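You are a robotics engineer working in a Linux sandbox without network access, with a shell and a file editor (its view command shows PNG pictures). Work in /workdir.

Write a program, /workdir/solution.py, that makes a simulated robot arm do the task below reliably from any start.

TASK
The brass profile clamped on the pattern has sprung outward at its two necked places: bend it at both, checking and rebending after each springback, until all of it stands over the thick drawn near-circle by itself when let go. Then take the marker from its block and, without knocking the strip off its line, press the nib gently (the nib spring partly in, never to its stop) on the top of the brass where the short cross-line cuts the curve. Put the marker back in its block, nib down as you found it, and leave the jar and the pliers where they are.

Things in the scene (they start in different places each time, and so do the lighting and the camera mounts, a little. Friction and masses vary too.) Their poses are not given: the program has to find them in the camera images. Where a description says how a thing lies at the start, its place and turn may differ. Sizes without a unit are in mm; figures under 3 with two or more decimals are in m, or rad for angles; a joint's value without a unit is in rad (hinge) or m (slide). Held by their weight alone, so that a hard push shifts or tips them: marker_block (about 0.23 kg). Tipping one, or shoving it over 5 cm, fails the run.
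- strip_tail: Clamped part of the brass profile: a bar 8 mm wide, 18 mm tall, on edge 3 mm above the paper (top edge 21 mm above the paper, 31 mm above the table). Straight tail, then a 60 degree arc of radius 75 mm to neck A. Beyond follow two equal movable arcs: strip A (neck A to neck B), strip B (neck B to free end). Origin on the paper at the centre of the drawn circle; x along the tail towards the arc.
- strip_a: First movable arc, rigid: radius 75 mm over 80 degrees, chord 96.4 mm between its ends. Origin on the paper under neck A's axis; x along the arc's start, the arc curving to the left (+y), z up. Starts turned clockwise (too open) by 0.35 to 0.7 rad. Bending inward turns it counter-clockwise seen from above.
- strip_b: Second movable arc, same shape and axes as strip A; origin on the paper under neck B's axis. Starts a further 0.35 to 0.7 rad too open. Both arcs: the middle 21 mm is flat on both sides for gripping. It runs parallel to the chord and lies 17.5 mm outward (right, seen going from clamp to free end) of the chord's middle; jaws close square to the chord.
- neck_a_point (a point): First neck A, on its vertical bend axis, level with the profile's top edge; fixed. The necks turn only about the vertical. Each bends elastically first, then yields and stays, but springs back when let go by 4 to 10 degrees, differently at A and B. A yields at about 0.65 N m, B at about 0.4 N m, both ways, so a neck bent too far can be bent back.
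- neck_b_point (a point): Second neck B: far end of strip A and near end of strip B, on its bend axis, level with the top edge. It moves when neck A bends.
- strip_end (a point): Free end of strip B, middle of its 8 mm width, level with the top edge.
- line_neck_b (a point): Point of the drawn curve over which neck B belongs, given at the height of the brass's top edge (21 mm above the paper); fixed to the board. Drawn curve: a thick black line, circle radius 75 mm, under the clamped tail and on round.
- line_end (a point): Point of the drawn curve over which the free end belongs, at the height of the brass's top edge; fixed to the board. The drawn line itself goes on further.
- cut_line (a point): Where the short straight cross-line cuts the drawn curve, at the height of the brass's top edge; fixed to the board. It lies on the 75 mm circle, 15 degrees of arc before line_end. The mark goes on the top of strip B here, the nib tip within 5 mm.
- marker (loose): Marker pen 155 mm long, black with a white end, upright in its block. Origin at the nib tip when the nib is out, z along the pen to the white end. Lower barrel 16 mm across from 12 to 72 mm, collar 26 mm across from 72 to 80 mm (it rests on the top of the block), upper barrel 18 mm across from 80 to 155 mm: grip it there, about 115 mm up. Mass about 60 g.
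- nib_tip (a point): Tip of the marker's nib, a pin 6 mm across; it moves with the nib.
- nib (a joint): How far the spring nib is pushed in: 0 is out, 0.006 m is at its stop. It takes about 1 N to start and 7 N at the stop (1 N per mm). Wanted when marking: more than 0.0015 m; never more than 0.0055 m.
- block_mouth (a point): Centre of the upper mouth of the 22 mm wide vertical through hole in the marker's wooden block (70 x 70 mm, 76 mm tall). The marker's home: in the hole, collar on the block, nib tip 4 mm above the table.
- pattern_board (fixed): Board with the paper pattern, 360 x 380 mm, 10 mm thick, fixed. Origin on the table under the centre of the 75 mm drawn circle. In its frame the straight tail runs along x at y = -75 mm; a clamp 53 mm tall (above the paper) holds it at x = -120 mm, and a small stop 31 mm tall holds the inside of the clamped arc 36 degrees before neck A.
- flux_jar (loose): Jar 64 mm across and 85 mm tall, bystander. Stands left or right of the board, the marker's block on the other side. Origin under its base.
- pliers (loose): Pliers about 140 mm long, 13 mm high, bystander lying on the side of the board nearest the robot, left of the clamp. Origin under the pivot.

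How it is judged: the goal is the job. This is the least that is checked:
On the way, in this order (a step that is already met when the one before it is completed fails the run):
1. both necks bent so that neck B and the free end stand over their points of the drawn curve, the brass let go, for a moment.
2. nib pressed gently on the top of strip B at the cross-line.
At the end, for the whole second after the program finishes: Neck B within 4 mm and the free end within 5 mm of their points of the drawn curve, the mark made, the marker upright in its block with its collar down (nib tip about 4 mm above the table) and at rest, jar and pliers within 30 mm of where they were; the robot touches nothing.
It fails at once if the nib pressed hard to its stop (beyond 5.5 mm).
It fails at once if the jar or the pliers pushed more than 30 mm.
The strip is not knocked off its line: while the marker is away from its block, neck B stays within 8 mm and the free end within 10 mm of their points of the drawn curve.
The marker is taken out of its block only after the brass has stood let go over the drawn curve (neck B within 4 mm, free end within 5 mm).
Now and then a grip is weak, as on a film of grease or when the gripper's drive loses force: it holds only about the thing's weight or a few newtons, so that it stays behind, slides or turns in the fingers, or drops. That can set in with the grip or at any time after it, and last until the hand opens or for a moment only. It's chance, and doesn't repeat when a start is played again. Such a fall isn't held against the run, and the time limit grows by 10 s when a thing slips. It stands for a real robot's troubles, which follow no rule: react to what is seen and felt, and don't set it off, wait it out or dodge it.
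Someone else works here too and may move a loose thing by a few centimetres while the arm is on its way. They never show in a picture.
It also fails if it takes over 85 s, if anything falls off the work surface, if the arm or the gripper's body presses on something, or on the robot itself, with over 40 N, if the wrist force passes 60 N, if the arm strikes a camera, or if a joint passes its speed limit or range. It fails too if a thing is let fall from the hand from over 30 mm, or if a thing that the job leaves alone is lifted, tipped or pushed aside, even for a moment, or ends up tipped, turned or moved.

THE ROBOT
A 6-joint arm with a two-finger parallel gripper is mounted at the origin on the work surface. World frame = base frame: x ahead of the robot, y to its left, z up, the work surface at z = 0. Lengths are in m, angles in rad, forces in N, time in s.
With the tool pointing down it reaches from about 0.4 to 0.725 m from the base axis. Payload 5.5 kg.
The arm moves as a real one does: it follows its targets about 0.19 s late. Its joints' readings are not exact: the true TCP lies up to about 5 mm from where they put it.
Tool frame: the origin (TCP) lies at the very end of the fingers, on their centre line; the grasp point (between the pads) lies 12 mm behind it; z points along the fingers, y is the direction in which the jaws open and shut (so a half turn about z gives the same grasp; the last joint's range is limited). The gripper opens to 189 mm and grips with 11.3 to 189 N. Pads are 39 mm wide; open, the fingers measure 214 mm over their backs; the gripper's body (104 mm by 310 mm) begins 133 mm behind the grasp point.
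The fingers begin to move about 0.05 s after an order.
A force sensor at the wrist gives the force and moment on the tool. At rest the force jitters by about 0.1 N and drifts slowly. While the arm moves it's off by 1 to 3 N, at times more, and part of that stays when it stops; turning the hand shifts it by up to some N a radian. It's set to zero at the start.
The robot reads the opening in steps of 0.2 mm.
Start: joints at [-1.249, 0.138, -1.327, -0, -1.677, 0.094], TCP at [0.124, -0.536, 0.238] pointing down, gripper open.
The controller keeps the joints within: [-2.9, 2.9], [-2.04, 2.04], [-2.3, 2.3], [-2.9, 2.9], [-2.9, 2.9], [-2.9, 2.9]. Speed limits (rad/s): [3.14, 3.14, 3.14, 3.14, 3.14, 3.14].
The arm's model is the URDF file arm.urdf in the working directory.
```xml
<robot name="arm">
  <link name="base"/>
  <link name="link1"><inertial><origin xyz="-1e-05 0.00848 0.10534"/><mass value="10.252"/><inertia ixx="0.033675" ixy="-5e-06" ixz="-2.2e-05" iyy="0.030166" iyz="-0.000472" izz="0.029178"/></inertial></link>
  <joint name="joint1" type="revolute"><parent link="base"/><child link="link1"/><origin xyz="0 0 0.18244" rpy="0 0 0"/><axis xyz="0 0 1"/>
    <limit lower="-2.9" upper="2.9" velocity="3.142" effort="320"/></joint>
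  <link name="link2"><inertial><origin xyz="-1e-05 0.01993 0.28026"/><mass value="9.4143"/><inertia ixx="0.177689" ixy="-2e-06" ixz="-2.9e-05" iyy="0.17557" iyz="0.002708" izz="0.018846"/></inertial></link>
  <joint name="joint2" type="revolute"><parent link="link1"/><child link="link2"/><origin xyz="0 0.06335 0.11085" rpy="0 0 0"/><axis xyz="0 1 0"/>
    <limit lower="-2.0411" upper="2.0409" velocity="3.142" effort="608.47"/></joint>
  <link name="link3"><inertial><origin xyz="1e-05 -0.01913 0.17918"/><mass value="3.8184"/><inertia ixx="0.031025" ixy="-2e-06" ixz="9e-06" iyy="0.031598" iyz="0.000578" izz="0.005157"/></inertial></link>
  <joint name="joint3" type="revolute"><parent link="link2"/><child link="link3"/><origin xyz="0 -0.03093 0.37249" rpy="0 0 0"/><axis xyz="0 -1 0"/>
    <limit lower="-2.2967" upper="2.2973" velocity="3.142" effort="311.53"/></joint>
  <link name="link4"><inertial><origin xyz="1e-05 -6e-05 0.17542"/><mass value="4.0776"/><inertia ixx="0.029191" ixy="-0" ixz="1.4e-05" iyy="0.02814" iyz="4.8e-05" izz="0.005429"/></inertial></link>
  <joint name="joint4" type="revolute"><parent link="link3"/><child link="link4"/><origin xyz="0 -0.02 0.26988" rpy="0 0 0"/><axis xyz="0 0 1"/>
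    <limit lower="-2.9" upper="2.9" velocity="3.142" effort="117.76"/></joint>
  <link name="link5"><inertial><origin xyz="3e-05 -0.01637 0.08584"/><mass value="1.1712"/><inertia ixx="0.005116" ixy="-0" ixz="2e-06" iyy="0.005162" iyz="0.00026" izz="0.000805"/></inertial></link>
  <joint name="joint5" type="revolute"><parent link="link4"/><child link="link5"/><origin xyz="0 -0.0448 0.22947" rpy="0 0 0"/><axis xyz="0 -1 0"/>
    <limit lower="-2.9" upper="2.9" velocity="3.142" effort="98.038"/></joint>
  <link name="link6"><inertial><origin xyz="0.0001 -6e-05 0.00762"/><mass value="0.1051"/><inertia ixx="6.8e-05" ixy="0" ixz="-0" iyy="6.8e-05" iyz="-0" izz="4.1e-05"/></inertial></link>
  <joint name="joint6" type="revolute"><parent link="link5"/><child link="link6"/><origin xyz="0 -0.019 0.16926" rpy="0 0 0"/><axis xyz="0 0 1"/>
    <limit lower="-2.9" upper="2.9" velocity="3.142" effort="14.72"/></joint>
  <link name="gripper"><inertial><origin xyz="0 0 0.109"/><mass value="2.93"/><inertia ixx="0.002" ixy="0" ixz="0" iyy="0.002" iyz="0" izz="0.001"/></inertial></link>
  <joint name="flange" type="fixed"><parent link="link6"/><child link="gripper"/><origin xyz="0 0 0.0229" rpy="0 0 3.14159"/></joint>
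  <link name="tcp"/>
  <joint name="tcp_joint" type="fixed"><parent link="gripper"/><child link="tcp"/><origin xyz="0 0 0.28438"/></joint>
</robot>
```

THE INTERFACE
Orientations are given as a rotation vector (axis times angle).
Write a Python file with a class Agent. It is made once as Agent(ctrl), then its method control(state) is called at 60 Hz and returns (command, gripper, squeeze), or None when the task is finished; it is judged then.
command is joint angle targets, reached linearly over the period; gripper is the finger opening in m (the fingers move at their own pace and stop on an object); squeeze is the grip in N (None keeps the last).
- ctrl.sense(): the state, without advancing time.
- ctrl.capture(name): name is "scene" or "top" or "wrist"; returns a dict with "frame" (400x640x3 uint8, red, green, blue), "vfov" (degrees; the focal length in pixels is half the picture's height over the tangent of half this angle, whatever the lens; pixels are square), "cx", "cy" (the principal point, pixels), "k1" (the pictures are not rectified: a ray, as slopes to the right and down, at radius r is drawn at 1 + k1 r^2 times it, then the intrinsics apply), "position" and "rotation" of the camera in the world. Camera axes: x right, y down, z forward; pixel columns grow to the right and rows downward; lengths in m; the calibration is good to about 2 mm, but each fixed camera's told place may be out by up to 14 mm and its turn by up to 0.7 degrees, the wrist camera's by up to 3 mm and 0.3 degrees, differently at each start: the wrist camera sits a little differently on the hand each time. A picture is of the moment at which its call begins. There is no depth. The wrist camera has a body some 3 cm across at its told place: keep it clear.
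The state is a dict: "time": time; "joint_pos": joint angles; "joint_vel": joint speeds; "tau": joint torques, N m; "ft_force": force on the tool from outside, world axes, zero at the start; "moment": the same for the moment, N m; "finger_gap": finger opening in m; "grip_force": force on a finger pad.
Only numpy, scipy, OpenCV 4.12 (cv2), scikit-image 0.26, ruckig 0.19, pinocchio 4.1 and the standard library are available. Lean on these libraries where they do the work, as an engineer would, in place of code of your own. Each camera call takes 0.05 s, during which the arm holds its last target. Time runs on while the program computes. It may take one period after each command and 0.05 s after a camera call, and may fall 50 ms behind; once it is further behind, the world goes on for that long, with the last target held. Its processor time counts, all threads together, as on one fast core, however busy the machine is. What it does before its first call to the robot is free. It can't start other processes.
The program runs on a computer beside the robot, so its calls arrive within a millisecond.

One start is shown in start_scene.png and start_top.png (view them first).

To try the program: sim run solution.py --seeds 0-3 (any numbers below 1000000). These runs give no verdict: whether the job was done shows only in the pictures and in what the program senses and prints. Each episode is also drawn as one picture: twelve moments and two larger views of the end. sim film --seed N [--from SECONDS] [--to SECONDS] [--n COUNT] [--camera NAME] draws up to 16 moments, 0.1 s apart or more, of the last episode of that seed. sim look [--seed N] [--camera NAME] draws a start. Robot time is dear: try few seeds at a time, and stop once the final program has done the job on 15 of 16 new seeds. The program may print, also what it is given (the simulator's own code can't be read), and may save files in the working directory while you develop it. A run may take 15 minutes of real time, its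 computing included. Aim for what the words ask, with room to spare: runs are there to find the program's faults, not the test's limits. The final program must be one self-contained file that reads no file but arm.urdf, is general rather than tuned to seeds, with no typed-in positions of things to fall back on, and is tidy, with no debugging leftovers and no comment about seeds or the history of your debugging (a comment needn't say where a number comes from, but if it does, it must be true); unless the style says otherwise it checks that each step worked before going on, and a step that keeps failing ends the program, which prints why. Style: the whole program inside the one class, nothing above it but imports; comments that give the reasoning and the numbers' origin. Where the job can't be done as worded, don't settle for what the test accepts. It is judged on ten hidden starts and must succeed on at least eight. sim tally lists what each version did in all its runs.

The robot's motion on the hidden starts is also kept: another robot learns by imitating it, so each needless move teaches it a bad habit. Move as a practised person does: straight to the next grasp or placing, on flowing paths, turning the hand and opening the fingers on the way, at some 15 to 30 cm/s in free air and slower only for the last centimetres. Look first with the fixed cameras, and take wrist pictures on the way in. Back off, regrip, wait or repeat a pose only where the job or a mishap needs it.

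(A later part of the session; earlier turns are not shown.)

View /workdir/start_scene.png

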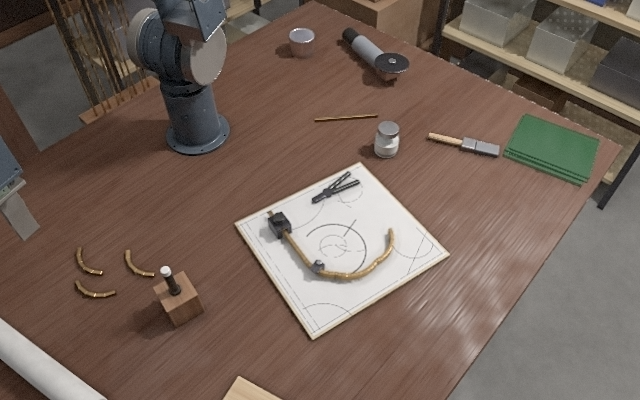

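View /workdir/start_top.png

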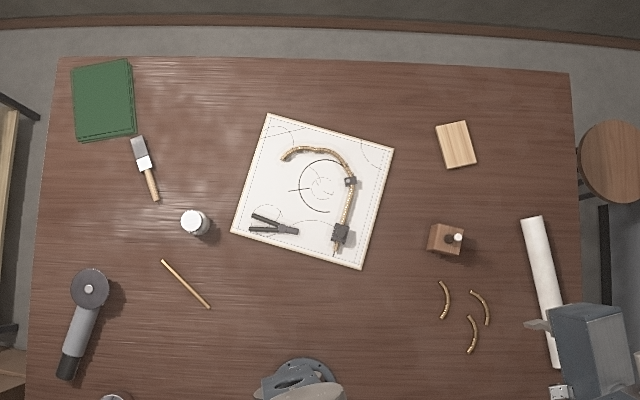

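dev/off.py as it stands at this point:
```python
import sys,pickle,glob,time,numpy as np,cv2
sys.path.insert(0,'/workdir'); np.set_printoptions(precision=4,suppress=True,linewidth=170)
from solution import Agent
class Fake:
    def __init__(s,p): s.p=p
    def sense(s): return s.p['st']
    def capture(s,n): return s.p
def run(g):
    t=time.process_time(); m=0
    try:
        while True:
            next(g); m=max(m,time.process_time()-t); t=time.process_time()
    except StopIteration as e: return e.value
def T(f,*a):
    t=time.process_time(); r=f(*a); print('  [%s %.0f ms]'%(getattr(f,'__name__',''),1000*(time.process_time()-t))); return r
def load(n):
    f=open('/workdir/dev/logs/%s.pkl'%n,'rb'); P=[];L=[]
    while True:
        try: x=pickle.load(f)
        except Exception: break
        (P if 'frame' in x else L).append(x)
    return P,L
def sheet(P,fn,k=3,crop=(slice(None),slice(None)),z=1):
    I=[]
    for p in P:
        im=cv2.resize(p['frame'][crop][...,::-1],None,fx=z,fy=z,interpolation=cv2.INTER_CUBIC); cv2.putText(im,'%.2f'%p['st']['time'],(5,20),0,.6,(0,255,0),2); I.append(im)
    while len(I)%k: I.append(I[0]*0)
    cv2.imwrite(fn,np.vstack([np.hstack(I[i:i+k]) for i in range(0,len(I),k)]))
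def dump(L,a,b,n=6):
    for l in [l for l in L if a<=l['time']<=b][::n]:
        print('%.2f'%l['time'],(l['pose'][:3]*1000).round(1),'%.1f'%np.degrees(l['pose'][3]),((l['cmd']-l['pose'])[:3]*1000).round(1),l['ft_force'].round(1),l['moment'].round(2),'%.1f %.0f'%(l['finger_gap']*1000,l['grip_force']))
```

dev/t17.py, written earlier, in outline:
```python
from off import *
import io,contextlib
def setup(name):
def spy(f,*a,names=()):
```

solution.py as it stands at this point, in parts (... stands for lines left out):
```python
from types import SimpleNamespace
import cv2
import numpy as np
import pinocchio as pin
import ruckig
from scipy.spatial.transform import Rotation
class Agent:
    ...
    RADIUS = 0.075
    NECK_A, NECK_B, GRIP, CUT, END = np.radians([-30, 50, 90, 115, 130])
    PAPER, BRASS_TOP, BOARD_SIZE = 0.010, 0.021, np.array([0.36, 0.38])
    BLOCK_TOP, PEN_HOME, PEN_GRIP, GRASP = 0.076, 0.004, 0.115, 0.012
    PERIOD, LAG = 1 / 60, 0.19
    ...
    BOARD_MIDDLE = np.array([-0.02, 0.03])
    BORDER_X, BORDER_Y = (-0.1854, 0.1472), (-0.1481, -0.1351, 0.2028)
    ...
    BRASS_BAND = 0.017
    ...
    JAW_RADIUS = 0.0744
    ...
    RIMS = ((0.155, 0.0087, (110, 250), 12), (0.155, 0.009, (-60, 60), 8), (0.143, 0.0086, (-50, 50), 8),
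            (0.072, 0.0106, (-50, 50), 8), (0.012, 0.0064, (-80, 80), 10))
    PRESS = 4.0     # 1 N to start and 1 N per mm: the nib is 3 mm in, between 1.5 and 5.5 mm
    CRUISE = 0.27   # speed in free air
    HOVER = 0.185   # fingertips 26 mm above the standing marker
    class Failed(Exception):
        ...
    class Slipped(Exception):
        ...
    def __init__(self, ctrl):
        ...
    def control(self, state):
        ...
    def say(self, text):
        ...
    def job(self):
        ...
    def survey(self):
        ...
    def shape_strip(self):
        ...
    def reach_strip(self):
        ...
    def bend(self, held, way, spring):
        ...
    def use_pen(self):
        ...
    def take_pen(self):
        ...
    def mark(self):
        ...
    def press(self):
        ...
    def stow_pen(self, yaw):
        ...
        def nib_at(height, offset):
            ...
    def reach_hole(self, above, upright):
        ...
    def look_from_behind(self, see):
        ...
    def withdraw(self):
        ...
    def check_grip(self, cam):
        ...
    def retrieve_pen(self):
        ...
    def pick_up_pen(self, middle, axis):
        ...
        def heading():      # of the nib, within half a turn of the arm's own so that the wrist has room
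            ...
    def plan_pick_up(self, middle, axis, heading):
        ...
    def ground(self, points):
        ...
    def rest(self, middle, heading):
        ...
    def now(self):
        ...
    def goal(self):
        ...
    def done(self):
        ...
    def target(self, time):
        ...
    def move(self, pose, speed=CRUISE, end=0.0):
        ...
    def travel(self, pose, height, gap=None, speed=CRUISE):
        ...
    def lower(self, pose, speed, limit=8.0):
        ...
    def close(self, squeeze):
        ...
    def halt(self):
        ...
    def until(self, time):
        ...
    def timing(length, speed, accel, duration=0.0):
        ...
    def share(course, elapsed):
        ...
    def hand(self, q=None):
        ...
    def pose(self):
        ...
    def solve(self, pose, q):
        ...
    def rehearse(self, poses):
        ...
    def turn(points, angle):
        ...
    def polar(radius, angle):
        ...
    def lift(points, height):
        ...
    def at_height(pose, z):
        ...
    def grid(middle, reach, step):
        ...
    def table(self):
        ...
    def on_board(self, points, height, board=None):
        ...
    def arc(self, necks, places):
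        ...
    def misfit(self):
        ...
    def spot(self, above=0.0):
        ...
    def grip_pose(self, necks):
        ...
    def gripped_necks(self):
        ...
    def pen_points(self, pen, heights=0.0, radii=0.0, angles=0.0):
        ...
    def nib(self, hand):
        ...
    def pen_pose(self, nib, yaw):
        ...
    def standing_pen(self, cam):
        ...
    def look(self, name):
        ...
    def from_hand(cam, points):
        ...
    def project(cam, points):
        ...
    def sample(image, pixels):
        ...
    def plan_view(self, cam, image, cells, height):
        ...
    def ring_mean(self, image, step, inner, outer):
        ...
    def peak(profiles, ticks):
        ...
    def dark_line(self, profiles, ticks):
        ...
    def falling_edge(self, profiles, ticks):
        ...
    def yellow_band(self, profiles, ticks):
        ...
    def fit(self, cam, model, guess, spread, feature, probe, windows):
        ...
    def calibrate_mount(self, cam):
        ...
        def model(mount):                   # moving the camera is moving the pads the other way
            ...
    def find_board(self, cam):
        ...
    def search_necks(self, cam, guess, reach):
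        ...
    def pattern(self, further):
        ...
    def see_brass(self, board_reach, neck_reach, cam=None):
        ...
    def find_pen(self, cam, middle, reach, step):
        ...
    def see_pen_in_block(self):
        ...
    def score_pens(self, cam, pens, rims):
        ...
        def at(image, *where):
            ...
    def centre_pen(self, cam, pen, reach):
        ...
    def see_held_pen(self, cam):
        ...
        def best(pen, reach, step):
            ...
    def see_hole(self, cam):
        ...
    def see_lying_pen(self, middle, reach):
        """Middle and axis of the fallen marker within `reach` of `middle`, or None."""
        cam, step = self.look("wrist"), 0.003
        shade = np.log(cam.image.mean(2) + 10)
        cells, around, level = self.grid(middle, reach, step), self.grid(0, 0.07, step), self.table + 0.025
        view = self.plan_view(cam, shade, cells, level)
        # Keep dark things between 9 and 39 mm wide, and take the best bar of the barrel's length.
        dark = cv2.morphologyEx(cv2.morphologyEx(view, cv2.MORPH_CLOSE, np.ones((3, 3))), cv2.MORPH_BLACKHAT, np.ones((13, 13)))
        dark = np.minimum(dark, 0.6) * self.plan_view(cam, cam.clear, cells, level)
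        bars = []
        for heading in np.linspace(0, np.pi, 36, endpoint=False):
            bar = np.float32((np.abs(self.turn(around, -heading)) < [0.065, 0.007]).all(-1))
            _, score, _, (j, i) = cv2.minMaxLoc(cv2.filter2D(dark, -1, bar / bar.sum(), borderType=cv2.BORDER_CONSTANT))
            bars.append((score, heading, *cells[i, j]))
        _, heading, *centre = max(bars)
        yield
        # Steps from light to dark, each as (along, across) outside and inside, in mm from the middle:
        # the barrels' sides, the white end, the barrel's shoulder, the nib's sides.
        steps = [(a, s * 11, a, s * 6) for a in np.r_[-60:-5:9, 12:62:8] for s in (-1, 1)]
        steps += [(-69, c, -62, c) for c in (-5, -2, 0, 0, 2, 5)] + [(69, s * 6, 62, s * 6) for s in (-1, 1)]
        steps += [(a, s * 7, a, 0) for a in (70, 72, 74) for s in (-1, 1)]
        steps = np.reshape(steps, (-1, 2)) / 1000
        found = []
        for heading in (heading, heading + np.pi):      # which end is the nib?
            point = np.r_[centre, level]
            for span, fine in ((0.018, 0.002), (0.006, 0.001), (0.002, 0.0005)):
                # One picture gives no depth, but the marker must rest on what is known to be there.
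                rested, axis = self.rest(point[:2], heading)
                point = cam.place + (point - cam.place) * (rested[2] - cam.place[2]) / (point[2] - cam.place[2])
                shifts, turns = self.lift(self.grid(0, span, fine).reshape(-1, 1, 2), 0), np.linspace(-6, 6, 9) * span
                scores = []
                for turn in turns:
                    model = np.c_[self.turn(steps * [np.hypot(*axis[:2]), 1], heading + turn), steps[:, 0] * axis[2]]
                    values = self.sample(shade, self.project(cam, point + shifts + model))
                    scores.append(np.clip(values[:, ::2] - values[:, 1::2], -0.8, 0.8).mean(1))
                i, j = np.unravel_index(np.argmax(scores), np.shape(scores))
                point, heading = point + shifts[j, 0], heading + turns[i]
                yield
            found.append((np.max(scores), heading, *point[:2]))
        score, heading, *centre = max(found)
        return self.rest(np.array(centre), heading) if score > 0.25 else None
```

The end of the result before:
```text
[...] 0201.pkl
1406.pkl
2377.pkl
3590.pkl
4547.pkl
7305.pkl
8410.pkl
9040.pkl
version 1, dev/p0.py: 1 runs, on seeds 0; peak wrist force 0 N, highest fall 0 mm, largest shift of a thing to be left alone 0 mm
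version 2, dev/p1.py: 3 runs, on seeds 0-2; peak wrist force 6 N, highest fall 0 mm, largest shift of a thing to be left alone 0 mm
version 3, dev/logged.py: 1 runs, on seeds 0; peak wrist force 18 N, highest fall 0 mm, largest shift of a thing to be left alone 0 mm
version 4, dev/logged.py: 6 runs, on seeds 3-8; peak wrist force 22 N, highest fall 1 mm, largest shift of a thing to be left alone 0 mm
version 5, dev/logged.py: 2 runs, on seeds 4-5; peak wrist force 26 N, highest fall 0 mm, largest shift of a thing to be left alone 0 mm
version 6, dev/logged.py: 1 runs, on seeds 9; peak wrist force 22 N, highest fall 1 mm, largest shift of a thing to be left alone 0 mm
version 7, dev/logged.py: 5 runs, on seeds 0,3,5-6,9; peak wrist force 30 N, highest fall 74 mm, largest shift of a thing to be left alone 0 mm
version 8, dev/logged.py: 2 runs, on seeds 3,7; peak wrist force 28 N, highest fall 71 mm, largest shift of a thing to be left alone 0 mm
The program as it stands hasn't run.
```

```bash
cd /workdir && python - <<'E'
s=open('solution.py').read()
s=s.replace('''        score, heading, *centre = max(found)
        return self.rest(np.array(centre), heading) if score > 0.25 else None''','''        # A marker fits clearly better one way round; a shadow or a handle fits both ways alike.
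        score, heading, *centre = max(found)
        return self.rest(np.array(centre), heading) if score > max(0.2, 1.15 * min(found)[0]) else None''')
open('solution.py','w').write(s)
E
cd dev && mkdir -p pics && python t17.py; mkdir -p old && cp logs/*.pkl old/; python - <<'E'
from off import *
from t17 import spy
import os
for n in sorted(os.listdir('logs')):
    P,L=load(n[:4]); c=Fake(P[0]); A=Agent(c)
    top=A.look('top'); A.board=A.find_board(top)
    r,o=spy(A.find_pen,top,A.board[:2],(.27,.57),.003,names=('score',)); s=o['score'].copy(); i,j=np.unravel_index(s.argmax(),s.shape); m=s.max(); s[max(0,i-8):i+9,max(0,j-8):j+9]=0
    print(n,r,m,s.max())
E
```

```text
Error:   File arm.urdf does not exist
         at line 58 in /project/urdfdom/urdf_parser/src/model.cpp
Traceback (most recent call last):
  File "/workdir/dev/t17.py", line 15, in <module>
    P,L,c,A=setup(name); p=[p for p in P if p['name']=='wrist'][-1]; c.p=p; cam=A.look('wrist'); A.q=p['st']['joint_pos']; A.base=A.pose()
            ~~~~~^^^^^^
  File "/workdir/dev/t17.py", line 4, in setup
    P,L=load(name); c=Fake(P[0]); A=Agent(c)
                                    ~~~~~^^^
  File "/workdir/solution.py", line 58, in __init__
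    self.model = pin.buildModelFromUrdf("arm.urdf")
                 ~~~~~~~~~~~~~~~~~~~~~~^^^^^^^^^^^^
ValueError: The file arm.urdf does not contain a valid URDF model.
Error:   File arm.urdf does not exist
         at line 58 in /project/urdfdom/urdf_parser/src/model.cpp
Traceback (most recent call last):
  File "<stdin>", line 5, in <module>
  File "/workdir/solution.py", line 58, in __init__
    self.model = pin.buildModelFromUrdf("arm.urdf")
                 ~~~~~~~~~~~~~~~~~~~~~~^^^^^^^^^^^^
ValueError: The file arm.urdf does not contain a valid URDF model.
```

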